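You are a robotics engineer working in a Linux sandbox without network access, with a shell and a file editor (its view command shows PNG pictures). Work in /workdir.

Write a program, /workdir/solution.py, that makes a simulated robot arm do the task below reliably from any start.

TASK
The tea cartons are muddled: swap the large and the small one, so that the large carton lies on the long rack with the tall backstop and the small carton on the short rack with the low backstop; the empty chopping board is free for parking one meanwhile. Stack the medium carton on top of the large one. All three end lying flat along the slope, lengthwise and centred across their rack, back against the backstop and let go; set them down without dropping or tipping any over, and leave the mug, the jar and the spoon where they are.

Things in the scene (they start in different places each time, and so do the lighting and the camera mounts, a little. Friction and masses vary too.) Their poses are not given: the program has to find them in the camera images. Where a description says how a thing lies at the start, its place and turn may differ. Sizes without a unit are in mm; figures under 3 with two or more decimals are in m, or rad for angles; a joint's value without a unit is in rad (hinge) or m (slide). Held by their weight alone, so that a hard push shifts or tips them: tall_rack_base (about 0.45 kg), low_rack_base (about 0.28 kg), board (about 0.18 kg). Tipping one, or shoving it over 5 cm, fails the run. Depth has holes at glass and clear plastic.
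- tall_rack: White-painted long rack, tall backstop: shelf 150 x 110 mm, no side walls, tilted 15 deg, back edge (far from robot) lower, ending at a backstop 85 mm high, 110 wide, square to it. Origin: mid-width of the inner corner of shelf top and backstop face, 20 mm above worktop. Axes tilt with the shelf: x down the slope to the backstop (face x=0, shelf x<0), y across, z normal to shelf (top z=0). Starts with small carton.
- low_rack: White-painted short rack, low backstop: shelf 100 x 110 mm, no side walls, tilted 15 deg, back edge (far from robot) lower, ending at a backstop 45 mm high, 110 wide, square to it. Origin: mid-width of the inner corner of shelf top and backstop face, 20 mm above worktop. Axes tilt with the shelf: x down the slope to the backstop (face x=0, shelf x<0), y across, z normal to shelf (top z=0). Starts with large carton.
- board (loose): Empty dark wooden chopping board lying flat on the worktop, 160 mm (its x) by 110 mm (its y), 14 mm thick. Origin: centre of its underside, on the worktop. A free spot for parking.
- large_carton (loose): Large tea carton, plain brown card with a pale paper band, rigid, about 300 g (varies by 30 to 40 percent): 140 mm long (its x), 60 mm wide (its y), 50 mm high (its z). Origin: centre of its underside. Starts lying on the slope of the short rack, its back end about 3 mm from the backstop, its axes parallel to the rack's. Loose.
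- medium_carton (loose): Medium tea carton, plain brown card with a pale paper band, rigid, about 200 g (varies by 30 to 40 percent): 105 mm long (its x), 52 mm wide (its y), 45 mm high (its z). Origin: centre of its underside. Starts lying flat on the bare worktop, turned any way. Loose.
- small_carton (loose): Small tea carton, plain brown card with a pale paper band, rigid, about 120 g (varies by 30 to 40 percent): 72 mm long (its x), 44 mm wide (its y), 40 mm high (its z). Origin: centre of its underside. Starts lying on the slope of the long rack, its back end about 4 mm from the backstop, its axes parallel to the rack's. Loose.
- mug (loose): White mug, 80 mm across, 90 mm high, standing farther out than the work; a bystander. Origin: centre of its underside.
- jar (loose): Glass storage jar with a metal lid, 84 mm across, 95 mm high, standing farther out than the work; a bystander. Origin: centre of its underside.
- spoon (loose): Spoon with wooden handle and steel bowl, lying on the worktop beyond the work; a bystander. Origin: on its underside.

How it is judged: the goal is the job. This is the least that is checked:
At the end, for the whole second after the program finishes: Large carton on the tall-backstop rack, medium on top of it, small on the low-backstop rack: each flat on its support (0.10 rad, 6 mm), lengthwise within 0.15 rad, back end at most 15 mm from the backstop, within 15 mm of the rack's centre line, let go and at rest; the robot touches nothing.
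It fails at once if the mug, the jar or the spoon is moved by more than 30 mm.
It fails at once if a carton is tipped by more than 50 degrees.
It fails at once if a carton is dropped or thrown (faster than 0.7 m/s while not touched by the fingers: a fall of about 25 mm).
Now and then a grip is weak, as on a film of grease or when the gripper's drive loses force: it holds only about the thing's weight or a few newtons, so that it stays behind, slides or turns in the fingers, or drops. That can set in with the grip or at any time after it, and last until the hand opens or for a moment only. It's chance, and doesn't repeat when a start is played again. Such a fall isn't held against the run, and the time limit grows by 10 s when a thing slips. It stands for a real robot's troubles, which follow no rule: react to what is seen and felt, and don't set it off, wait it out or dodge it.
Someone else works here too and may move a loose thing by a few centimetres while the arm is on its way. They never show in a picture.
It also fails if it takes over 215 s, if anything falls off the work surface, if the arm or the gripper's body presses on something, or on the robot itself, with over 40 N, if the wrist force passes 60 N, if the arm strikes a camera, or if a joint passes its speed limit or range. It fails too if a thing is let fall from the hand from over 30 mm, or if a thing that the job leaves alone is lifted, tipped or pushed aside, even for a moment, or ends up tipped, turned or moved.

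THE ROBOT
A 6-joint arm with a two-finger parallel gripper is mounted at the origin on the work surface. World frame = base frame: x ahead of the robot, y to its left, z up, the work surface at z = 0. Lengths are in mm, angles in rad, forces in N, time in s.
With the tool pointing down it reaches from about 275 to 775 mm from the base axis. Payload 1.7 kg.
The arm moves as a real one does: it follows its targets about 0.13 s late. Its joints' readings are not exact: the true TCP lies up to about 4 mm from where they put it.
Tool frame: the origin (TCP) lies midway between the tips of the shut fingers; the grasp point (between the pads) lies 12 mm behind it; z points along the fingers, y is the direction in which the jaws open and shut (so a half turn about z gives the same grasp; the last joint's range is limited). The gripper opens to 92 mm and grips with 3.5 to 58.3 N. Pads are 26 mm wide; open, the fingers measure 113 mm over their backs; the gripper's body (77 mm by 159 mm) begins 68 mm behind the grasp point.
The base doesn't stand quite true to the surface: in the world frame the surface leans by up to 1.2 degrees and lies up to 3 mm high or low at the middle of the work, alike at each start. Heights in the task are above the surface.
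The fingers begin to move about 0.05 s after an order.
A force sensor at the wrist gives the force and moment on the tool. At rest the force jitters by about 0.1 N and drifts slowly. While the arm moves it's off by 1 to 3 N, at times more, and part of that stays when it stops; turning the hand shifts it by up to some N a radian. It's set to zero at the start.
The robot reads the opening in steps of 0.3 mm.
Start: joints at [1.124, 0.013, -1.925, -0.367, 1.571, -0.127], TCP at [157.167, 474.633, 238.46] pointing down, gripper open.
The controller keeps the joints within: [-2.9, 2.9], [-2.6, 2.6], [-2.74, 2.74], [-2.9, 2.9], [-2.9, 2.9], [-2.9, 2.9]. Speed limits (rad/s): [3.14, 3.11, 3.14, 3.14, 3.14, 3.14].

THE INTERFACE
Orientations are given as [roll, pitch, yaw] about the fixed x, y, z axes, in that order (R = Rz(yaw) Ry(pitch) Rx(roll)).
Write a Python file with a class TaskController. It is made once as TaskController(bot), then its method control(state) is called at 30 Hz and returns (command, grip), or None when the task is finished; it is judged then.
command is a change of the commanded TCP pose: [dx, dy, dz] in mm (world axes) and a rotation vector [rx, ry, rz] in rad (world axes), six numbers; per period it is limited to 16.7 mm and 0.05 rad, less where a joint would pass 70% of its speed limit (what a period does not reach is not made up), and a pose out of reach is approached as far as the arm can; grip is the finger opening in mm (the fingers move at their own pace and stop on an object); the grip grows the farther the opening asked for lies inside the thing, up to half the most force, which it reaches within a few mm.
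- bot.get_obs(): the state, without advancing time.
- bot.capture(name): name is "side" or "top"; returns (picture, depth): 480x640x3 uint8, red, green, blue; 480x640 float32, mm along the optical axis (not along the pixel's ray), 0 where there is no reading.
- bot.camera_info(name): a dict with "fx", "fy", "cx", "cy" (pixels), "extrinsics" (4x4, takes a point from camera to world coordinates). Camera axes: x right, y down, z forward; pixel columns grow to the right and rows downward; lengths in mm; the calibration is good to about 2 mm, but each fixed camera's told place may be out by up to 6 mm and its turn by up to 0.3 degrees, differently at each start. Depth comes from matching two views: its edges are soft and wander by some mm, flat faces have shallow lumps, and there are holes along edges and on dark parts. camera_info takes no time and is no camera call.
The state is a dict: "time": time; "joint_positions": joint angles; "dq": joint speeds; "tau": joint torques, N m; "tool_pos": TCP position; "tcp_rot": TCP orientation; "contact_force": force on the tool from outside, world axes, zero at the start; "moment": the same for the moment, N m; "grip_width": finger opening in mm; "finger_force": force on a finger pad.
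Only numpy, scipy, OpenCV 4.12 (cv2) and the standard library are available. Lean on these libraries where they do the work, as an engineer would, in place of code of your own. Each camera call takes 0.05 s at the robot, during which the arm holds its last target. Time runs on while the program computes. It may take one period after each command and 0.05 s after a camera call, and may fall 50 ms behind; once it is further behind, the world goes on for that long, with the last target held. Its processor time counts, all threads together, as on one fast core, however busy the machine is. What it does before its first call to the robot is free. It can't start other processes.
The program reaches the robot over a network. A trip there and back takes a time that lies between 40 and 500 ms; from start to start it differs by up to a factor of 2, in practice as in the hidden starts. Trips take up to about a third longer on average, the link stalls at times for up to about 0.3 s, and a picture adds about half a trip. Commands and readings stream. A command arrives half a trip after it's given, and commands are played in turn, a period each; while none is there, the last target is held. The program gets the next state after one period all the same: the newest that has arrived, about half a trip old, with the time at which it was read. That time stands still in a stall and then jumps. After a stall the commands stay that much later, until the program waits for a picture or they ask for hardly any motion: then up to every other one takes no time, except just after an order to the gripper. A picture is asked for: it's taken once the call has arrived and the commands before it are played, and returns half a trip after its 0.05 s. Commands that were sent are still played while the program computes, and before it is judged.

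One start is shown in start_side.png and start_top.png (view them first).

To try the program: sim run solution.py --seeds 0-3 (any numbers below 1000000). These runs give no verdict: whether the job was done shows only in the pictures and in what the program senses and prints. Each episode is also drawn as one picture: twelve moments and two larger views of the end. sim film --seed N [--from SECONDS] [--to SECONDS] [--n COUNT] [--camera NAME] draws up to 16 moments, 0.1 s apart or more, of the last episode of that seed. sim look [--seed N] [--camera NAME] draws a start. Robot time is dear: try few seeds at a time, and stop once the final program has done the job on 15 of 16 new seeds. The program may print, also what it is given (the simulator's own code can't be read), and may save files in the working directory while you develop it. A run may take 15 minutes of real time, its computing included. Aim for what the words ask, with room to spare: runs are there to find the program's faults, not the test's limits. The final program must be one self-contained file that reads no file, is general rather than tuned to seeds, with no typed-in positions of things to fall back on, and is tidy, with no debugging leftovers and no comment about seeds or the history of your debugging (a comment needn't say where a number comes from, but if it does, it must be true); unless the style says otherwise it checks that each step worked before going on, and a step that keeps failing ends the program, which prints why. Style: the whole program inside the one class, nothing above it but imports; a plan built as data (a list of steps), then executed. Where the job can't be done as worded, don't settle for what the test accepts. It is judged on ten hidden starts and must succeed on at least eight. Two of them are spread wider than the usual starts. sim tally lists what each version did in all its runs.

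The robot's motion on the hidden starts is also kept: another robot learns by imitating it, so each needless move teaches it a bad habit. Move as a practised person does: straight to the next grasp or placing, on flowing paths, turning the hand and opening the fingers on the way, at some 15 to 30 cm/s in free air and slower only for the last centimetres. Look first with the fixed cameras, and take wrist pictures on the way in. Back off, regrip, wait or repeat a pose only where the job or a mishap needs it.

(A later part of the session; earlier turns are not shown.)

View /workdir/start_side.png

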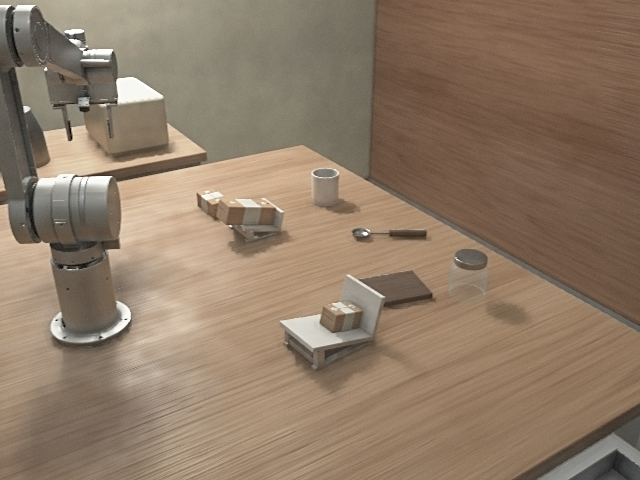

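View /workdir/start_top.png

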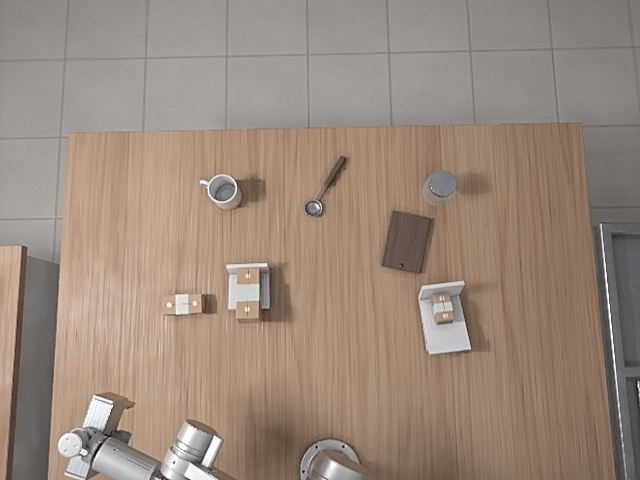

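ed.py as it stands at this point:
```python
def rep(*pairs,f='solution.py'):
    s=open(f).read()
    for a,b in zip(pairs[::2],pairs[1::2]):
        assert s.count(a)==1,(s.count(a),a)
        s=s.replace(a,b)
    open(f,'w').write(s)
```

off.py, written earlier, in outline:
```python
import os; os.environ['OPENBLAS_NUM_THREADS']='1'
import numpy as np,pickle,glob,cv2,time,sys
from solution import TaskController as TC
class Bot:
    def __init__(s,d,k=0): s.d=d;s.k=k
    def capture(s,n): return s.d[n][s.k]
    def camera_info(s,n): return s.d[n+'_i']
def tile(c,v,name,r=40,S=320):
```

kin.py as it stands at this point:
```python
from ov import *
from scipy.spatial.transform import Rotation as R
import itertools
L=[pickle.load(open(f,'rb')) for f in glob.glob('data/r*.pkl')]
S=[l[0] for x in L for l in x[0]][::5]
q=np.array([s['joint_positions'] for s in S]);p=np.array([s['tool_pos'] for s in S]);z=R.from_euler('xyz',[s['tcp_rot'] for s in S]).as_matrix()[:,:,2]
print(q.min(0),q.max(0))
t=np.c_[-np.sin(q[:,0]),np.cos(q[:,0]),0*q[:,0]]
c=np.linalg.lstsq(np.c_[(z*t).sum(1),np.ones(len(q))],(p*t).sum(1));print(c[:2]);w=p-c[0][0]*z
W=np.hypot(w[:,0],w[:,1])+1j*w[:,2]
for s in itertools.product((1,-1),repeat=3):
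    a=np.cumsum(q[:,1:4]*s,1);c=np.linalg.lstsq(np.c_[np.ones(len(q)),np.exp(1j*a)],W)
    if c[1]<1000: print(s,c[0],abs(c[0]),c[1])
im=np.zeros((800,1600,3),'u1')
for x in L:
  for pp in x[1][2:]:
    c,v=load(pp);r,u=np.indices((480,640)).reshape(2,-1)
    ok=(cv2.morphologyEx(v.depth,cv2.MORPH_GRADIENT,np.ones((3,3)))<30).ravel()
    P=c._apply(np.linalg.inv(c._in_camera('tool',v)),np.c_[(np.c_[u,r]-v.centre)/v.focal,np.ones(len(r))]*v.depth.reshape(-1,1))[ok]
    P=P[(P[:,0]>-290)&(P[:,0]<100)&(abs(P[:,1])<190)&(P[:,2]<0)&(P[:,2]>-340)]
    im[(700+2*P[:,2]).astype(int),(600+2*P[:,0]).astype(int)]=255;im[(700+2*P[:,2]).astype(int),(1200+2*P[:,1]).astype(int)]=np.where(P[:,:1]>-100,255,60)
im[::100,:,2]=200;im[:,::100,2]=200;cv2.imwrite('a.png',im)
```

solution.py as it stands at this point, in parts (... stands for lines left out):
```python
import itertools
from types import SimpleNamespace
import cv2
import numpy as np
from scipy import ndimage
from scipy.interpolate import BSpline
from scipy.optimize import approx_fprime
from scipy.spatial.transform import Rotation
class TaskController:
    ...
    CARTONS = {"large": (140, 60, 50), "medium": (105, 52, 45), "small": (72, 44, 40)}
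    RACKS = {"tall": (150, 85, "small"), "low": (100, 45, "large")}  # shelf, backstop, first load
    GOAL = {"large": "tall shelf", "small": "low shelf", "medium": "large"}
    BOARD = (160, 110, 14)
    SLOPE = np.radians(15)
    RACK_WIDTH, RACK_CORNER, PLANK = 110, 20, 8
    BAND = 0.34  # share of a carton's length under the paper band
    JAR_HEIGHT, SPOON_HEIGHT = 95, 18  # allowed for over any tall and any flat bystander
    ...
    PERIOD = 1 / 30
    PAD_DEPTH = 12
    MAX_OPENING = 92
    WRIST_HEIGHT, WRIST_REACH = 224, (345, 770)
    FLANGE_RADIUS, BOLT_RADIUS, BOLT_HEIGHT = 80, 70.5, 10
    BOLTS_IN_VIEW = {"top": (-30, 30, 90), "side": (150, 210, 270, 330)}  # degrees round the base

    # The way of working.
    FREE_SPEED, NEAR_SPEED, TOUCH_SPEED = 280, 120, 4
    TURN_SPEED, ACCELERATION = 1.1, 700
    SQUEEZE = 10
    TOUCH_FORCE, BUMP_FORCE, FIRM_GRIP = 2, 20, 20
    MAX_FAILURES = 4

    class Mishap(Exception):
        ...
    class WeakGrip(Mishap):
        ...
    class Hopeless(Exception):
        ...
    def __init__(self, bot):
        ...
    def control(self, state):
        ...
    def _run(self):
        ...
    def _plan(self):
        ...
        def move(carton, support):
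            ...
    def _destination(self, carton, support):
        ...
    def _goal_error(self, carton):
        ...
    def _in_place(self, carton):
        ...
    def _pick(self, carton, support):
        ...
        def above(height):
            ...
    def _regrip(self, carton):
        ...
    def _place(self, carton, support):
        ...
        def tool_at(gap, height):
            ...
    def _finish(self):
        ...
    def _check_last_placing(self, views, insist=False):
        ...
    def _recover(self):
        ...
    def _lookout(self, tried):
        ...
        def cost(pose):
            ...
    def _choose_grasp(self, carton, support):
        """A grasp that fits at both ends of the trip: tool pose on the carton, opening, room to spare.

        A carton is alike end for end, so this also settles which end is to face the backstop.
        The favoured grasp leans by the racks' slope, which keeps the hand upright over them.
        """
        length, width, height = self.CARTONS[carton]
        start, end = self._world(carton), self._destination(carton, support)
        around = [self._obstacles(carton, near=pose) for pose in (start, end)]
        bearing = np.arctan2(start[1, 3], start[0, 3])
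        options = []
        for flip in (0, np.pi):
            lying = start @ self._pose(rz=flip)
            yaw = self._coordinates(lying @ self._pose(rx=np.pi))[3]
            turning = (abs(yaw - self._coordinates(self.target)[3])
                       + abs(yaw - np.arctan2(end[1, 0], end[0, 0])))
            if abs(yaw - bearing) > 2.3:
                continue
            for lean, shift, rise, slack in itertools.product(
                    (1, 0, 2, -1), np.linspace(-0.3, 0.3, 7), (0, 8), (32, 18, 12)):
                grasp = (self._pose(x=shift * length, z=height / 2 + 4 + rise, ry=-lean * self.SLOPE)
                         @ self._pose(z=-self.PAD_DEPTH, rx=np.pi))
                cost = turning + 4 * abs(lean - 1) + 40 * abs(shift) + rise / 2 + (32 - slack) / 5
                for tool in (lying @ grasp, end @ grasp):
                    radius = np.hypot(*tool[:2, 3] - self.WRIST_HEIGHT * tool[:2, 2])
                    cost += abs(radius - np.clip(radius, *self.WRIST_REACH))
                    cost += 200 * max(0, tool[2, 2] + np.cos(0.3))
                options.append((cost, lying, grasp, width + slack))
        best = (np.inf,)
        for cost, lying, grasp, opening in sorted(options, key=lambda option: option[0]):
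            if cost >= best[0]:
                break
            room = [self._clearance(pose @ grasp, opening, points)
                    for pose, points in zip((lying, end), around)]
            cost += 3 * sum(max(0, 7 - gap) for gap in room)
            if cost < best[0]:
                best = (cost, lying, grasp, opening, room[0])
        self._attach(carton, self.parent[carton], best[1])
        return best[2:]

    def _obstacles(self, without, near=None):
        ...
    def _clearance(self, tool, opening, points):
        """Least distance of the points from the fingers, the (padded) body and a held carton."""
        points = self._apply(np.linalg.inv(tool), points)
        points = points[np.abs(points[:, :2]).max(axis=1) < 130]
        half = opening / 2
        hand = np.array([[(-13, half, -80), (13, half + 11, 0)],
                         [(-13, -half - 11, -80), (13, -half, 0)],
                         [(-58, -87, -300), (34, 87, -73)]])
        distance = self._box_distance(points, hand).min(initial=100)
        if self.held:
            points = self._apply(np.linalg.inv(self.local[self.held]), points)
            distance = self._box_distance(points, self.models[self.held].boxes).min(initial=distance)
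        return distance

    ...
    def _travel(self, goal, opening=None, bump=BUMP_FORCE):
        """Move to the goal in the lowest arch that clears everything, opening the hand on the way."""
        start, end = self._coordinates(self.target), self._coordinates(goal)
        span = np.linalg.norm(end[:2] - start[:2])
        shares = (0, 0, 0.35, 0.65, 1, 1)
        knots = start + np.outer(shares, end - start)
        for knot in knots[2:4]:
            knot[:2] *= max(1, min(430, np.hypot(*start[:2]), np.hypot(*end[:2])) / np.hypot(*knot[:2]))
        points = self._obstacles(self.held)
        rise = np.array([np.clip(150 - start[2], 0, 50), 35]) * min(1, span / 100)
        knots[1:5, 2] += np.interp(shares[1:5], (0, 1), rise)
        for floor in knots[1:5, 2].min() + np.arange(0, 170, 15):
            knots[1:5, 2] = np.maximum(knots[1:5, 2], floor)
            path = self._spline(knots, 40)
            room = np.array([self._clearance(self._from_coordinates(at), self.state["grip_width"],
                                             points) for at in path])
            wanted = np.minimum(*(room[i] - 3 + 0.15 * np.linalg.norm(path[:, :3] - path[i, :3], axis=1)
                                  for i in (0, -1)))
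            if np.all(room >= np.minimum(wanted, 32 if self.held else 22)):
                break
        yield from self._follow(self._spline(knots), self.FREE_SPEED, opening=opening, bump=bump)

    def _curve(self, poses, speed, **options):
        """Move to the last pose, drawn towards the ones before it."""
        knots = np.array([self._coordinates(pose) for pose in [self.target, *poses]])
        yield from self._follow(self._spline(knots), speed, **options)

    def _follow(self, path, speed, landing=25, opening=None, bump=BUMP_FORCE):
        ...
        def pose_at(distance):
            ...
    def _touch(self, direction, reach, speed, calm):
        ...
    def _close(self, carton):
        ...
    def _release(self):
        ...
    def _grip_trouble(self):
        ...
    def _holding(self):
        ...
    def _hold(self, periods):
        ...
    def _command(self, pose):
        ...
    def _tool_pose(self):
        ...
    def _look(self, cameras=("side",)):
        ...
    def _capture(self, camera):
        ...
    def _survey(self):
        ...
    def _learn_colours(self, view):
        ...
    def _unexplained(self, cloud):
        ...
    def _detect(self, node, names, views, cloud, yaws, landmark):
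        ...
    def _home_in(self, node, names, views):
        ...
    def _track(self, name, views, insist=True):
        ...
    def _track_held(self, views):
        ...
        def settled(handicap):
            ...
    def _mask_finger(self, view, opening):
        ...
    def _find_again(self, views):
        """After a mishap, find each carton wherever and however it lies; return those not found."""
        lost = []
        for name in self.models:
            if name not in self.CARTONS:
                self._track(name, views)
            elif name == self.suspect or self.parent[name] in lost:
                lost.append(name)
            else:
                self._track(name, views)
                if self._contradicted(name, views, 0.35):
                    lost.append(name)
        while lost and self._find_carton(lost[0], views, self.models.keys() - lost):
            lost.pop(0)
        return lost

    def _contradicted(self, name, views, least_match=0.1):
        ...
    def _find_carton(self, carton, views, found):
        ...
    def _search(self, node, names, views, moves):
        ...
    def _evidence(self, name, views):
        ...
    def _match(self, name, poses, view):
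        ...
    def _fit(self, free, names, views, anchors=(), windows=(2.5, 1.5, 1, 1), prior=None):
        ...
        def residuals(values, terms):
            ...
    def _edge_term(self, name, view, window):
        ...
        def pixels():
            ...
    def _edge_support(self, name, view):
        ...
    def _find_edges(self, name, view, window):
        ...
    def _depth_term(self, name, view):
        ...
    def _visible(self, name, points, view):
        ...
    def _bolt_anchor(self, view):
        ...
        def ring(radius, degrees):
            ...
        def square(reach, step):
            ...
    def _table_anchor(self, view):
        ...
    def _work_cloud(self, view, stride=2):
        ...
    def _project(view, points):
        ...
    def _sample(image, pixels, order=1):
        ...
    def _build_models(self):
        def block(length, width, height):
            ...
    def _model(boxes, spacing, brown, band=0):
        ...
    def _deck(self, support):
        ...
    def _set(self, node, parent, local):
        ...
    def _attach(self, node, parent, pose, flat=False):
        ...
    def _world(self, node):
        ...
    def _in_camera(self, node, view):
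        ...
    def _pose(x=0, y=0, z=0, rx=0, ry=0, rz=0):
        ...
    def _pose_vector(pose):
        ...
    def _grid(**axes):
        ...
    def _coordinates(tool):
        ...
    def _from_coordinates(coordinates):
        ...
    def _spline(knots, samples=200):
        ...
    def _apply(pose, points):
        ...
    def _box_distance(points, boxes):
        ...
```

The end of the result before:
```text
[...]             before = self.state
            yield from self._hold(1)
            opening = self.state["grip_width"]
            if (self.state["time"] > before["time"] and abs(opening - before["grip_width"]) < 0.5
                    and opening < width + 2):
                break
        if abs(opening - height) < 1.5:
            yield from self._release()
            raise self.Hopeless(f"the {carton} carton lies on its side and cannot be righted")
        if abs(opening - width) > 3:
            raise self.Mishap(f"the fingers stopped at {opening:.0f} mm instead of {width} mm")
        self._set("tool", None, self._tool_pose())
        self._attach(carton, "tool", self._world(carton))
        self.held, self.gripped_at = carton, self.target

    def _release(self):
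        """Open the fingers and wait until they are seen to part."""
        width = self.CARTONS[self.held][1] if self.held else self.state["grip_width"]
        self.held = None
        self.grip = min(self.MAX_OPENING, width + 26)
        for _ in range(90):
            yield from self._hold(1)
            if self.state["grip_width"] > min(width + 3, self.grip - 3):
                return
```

```bash
cd /workdir; python3 - <<'E'
from ed import rep
rep("FREE_SPEED, NEAR_SPEED, TOUCH_SPEED = 280, 120, 4","FREE_SPEED, NEAR_SPEED, TIGHT_SPEED, TOUCH_SPEED = 280, 120, 15, 4",
"z=(24, 6)","z=(28, 7)",
"elif name == self.suspect or self.parent[name] in lost:","elif self.parent[name] in lost or (name == self.suspect and name not in self.parent.values()):")
import re
s=open('solution.py').read()
from solution import TaskController as T
c=T(None);print('undefined:',{a for a in re.findall(r'self\.(\w+)',s) if not hasattr(c,a)}, 'unused:',[a for a in vars(T) if not a.startswith('__') and 'self.'+a not in s], max(map(len,s.split('\n'))))
E
cat > dry.py <<'E'
from off import *
class D(TC):
    def _look(s,*a): s._set('tool',None,s.target); return s.V; yield
    def _track(s,*a): return False
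    def _track_held(s,v): pass
    def _evidence(s,*a): return 1,1
    def _touch(s,*a): return True; yield
    def _choose_grasp(s,*a):
        t=time.process_time();r=TC._choose_grasp(s,*a);p=pv(r[0]@s._pose(z=-12,rx=np.pi))
        if abs(p[0])>1 or abs(p[4]+15)>1 or r[2]<6.5: s.o.append('[%s x%.0f z%.0f lean%.0f open%d room%.1f %.2fs]'%(a[0],p[0],p[2],-p[4],r[1],r[2],time.process_time()-t))
        return r
    def _follow(s,path,speed,**k):
        if speed>200: s.o.append('%.0f/%.0f/%.0f'%(path[0,2],path[:,2].max(),path[-1,2]))
        yield from TC._follow(s,path,speed,**k)
from scipy.spatial.transform import Rotation as R
import io,contextlib
for f in sorted(glob.glob('data/r*.pkl')):
    log,P=pickle.load(open(f,'rb'));c=D(Bot({'top':[P[0]['pic']],'side':[P[1]['pic']],'top_i':P[0]['info'],'side_i':P[1]['info']}));c.V=[];c.o=[]
    st=dict(log[0][0]);mx=np.zeros(2)
    with contextlib.redirect_stdout(io.StringIO()):
      while (r:=c.control(st)):
        mx=np.maximum(mx,np.linalg.norm(r[0].reshape(2,3),axis=1)*30)
        st=dict(st,time=st['time']+1/30,tool_pos=c.target[:3,3],tcp_rot=R.from_matrix(c.target[:3,:3]).as_euler('xyz'),grip_width=r[1]+10*(r[1] in(34,42,50)),finger_force=29)
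    print(f[5:11],mx,*c.o)
E
python3 dry.py
```

```text
undefined: set() unused: ['control'] 112
r30827 [279.9   0.9] 238/238/88 42/162/52 30/135/107 57/167/87 56/271/74 29/101/70 [medium x21 z34 lean-15 open84 room7.2 0.08s] 44/139/65 25/180/122 102/182/182
r33919 [279.9   0.9] 238/238/89 43/101/51 29/139/104 54/121/87 57/272/73 27/107/67 41/151/64 16/159/127 98/178/178
r34951 [280.    0.6] 238/238/87 42/91/50 28/139/105 54/118/86 56/271/72 26/151/67 41/166/63 15/152/125 97/177/177
r40806 [280.    0.9] 238/238/86 41/146/51 29/141/107 57/182/85 55/270/73 27/100/70 44/154/63 15/157/124 96/176/176
r41300 [280.    0.8] 238/238/86 41/145/50 28/139/104 54/118/85 55/270/72 26/151/67 41/136/61 13/151/125 96/176/176
r43935 [279.9   0.5] 238/238/89 44/129/49 27/139/107 56/120/88 58/271/71 25/100/69 43/153/63 15/151/127 99/179/179
r44251 [280.    0.6] 238/238/86 40/89/48 25/139/106 56/166/85 55/270/70 24/149/69 43/153/64 16/148/124 96/176/176
r45311 [280.    0.5] 238/238/89 43/92/51 29/132/105 54/121/88 57/272/73 27/107/67 42/167/65 16/151/127 99/179/179
r51572 [279.9   0.7] 238/238/86 41/157/47 25/131/104 53/118/85 55/269/69 23/97/66 40/165/63 15/157/124 96/176/176
r53554 [280.    0.7] 238/238/87 41/132/52 30/133/105 54/118/86 55/270/74 28/108/67 41/151/64 16/149/125 97/177/177
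r58333 [280.    0.6] 238/238/88 42/145/50 28/132/104 53/148/87 56/271/72 26/106/66 40/165/63 15/153/126 98/178/178
r65090 [280.    0.8] 238/238/87 41/91/51 29/139/102 51/118/86 56/271/73 28/153/65 [medium x0 z34 lean-0 open84 room0.5 0.10s] 39/134/62 22/162/126 105/185/185
r65900 [279.9   0.8] 238/238/84 39/144/49 27/134/106 55/165/84 53/268/71 26/99/68 42/152/63 15/147/123 94/174/174
r68158 [280.    0.6] 238/238/89 43/147/52 30/135/107 57/120/88 57/272/74 29/101/70 44/154/62 14/158/127 99/179/179
r70652 [279.9   1. ] 238/238/88 42/91/49 27/138/103 53/120/87 56/271/71 26/97/66 40/150/63 15/153/126 98/178/178
r71083 [280.    0.9] 238/238/86 40/147/52 30/136/108 58/168/85 54/269/74 28/108/70 45/125/64 16/148/124 96/176/176
```

```bash
cd /workdir; python3 - <<'E'
from ed import rep
s=open('solution.py').read()
def between(a,b): return s[s.index(a):s.index(b)]
rep(between("            wanted = np.minimum(*","                break\n        yield from self._follow"),
'''            # Close to either end, no more room is asked for than that end has.
            away = np.linalg.norm(path[:, None, :3] - path[[0, -1], :3], axis=2)
            wanted = (room[[0, -1]] - 3 + 0.15 * np.maximum(away - alongside, 0)).min(axis=1)
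            if np.all(room >= np.minimum(wanted, margin)):
''',
"        points = self._obstacles(self.held)\n","        points = self._obstacles(self.held)\n        margin, alongside = (32, 0) if self.held else (22, 45)\n")
import pickle,cv2,numpy as np
log,P=pickle.load(open('data/r65090.pkl','rb'))
cv2.imwrite('a.png',cv2.resize(np.hstack([P[0]['pic'][0][100:400,100:560,::-1],P[-1]['pic'][0][100:400,100:560,::-1]]),None,fx=2,fy=2))
E
python3 dry.py
```

View /workdir/a.png

```text
r30827 [279.    0.9] 238/238/88 42/162/52 30/135/107 57/167/87 56/166/74 29/101/70 [medium x21 z34 lean-15 open84 room7.2 0.08s] 44/99/65 25/180/122 102/182/182
r33919 [277.4   0.9] 238/238/89 43/101/51 29/131/104 54/121/87 57/137/73 27/107/67 41/121/64 16/159/127 98/178/178
r34951 [279.6   0.6] 238/238/87 42/91/50 28/132/105 54/118/86 56/136/72 26/151/67 41/136/63 15/152/125 97/177/177
r40806 [279.7   0.9] 238/238/86 41/146/51 29/134/107 57/182/85 55/150/73 27/100/70 44/109/63 15/157/124 96/176/176
r41300 [279.3   0.8] 238/238/86 41/145/50 28/133/104 54/118/85 55/135/72 26/151/67 41/95/61 13/151/125 96/176/176
r43935 [279.2   0.5] 238/238/89 44/129/49 27/133/107 56/120/88 58/166/71 25/100/69 43/108/63 15/151/127 99/179/179
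r44251 [279.5   0.6] 238/238/86 40/89/48 25/133/106 56/166/85 55/120/70 24/149/69 43/108/64 16/148/124 96/176/176
r45311 [280.    0.5] 238/238/89 43/92/51 29/132/105 54/121/88 57/137/73 27/107/67 42/137/65 16/151/127 99/179/179
r51572 [278.2   0.7] 238/238/86 41/157/47 25/130/104 53/118/85 55/149/69 23/97/66 40/120/63 15/157/124 96/176/176
r53554 [279.4   0.7] 238/238/87 41/132/52 30/131/105 54/118/86 55/150/74 28/108/67 41/121/64 16/149/125 97/177/177
r58333 [277.2   0.6] 238/238/88 42/145/50 28/130/104 53/148/87 56/121/72 26/106/66 40/135/63 15/153/126 98/178/178
r65090 [279.7   0.8] 238/238/87 41/91/51 29/129/102 51/118/86 56/151/73 28/153/65 [medium x0 z34 lean-0 open84 room0.5 0.09s] 39/96/62 22/162/126 105/185/185
r65900 [277.9   0.8] 238/238/84 39/144/49 27/134/106 55/165/84 53/133/71 26/99/68 42/107/63 15/147/123 94/174/174
r68158 [279.6   0.6] 238/238/89 43/147/52 30/134/107 57/120/88 57/167/74 29/101/70 44/109/62 14/158/127 99/179/179
r70652 [277.6   1. ] 238/238/88 42/91/49 27/130/103 53/120/87 56/136/71 26/97/66 40/105/63 15/153/126 98/178/178
r71083 [280.    0.9] 238/238/86 40/147/52 30/135/108 58/168/85 54/134/74 28/108/70 45/99/64 16/148/124 96/176/176
```

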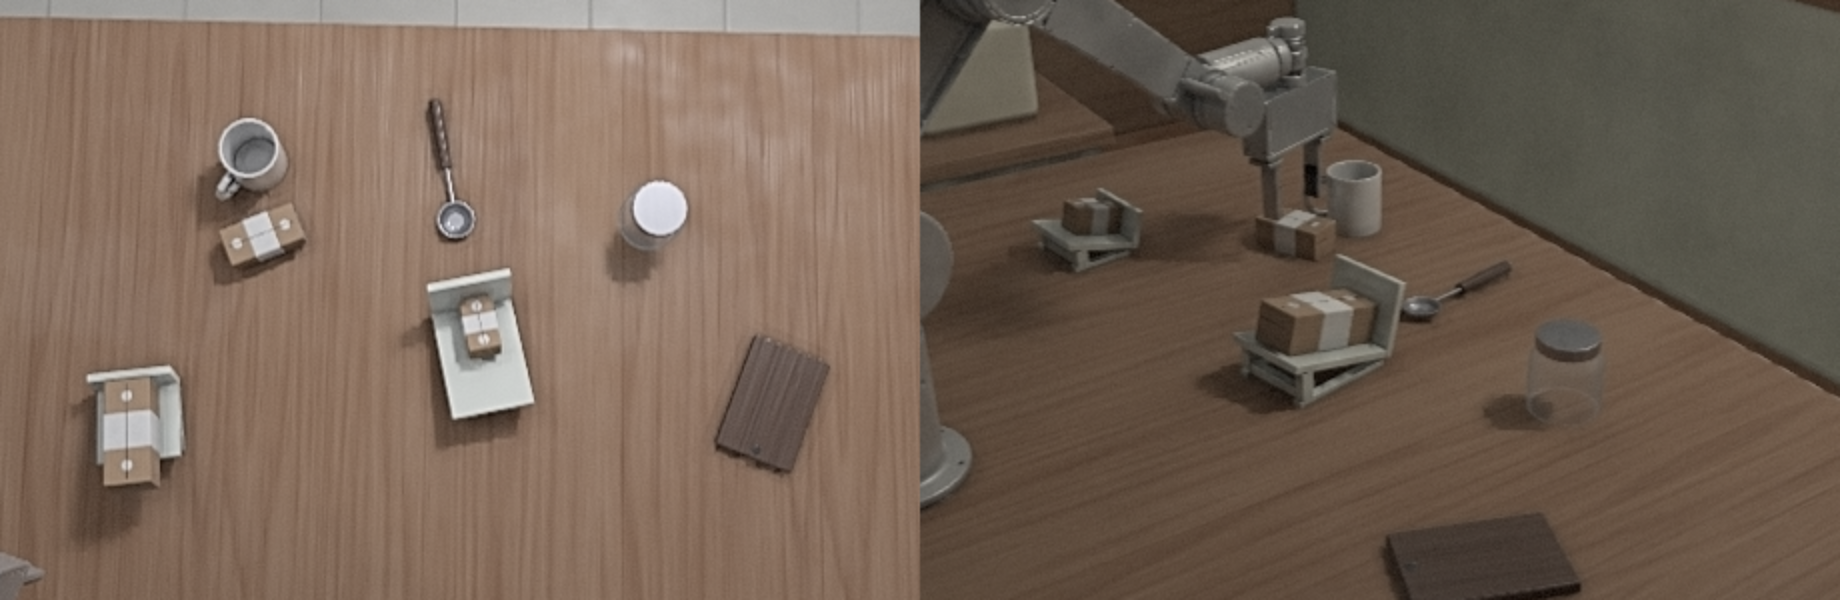

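```bash
cd /workdir; python3 - <<'E'
from ed import rep
rep("(0, 8), (32, 18, 12)","(0, 6, 12), (32, 18, 12)","(34, 87, -73)","(34, 87, -74)")
E
python3 dry.py | grep medium; sim run solution.py --seeds 200-207 | sed 's/peaks (.*): {/peaks {/'
```

```text
r30827 [279.    0.9] 238/238/88 42/162/52 30/135/107 57/167/87 56/166/74 29/101/70 [medium x0 z38 lean-15 open84 room6.7 0.09s] 44/99/65 29/169/131 111/191/191
r65090 [279.7   0.8] 238/238/87 41/91/51 29/129/102 51/118/86 56/151/73 28/153/65 [medium x0 z38 lean-0 open84 room5.5 0.06s] 39/96/62 26/166/129 109/189/189
seed 200: ran (52.26 s, 1.37 s of it while the program computed)
  peaks {'wrist_N': 7.25, 'joint_speed': 0.51}
  printed:
    37.2 s, step ('place', 'medium', 'large'): the carton slipped out of the fingers
    Done. As last seen:
      large: -0.6 mm from the backstop, 1.0 mm off centre, turned 0.01 rad
      medium: 1.2 mm from the backstop, 0.1 mm off centre, turned 0.00 rad
      small: 0.0 mm from the backstop, -0.5 mm off centre, turned 0.01 rad
seed 201: ran (44.27 s, 0.96 s of it while the program computed)
  peaks {'wrist_N': 6.21, 'joint_speed': 0.25}
  printed:
    Done. As last seen:
      large: -1.0 mm from the backstop, 2.5 mm off centre, turned 0.02 rad
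      medium: 3.6 mm from the backstop, 0.7 mm off centre, turned 0.00 rad
      small: -1.2 mm from the backstop, 1.5 mm off centre, turned -0.03 rad
seed 202: ran (46.11 s, 1.07 s of it while the program computed)
  peaks {'wrist_N': 10.47, 'joint_speed': 0.32}
  printed:
    The grip on the large carton feels weak; gripping it afresh.
    Done. As last seen:
      large: -2.4 mm from the backstop, 2.4 mm off centre, turned -0.00 rad
      medium: -0.7 mm from the backstop, 0.5 mm off centre, turned -0.01 rad
      small: -2.0 mm from the backstop, 0.4 mm off centre, turned -0.02 rad
seed 203: ran (44.95 s, 1.24 s of it while the program computed)
  peaks {'wrist_N': 9.79, 'joint_speed': 0.29}; upsets: ['medium_carton was moved 23 mm at 6.9 s']
  printed:
    The grip on the small carton feels weak; gripping it afresh.
    The medium carton has been moved; following it.
    Done. As last seen:
      large: 0.5 mm from the backstop, 1.9 mm off centre, turned -0.01 rad
      medium: 1.0 mm from the backstop, 2.1 mm off centre, turned 0.00 rad
      small: 1.2 mm from the backstop, 1.1 mm off centre, turned 0.01 rad
seed 204: ran (42.8 s, 1.07 s of it while the program computed)
  peaks {'wrist_N': 7.36, 'joint_speed': 0.38}
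  printed:
    Done. As last seen:
      large: -0.8 mm from the backstop, 1.3 mm off centre, turned 0.00 rad
      medium: -0.2 mm from the backstop, 0.7 mm off centre, turned -0.01 rad
      small: -1.2 mm from the backstop, 0.5 mm off centre, turned -0.02 rad
seed 205: ran (45.95 s, 1.11 s of it while the program computed)
  peaks {'wrist_N': 9.23, 'joint_speed': 0.28}; upsets: ['medium_carton was moved 21 mm at 7.4 s']
  printed:
    The medium carton has been moved; following it.
    Done. As last seen:
      large: -0.8 mm from the backstop, 4.1 mm off centre, turned -0.01 rad
      medium: 0.7 mm from the backstop, 0.6 mm off centre, turned 0.01 rad
      small: -0.1 mm from the backstop, 0.3 mm off centre, turned -0.00 rad
seed 206: ran (46.17 s, 1.15 s of it while the program computed)
  peaks {'wrist_N': 10.52, 'joint_speed': 0.25}; upsets: ['medium_carton was moved 22 mm at 34.2 s']
  printed:
    The medium carton has been moved; following it.
    Done. As last seen:
      large: -0.6 mm from the backstop, 2.2 mm off centre, turned 0.01 rad
      medium: 0.6 mm from the backstop, -0.5 mm off centre, turned 0.02 rad
      small: -2.8 mm from the backstop, 1.7 mm off centre, turned -0.01 rad
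seed 207: ran (47.62 s, 1.18 s of it while the program computed)
  peaks {'wrist_N': 9.81, 'joint_speed': 0.27}; upsets: ['medium_carton was moved 16 mm at 3.8 s']
  printed:
    The medium carton has been moved; following it.
    Done. As last seen:
      large: -2.5 mm from the backstop, 4.3 mm off centre, turned -0.01 rad
      medium: -2.0 mm from the backstop, 4.2 mm off centre, turned -0.00 rad
      small: -0.4 mm from the backstop, 0.2 mm off centre, turned -0.01 rad
seed 200 drawn, picture: /workdir/pics/film_41_200.png
seed 201 drawn, picture: /workdir/pics/film_41_201.png
seed 202 drawn, picture: /workdir/pics/film_41_202.png
seed 203 drawn, picture: /workdir/pics/film_41_203.png
seed 204 drawn, picture: /workdir/pics/film_41_204.png
seed 205 drawn, picture: /workdir/pics/film_41_205.png
seed 206 drawn, picture: /workdir/pics/film_41_206.png
seed 207 drawn, picture: /workdir/pics/film_41_207.png
8 run
```

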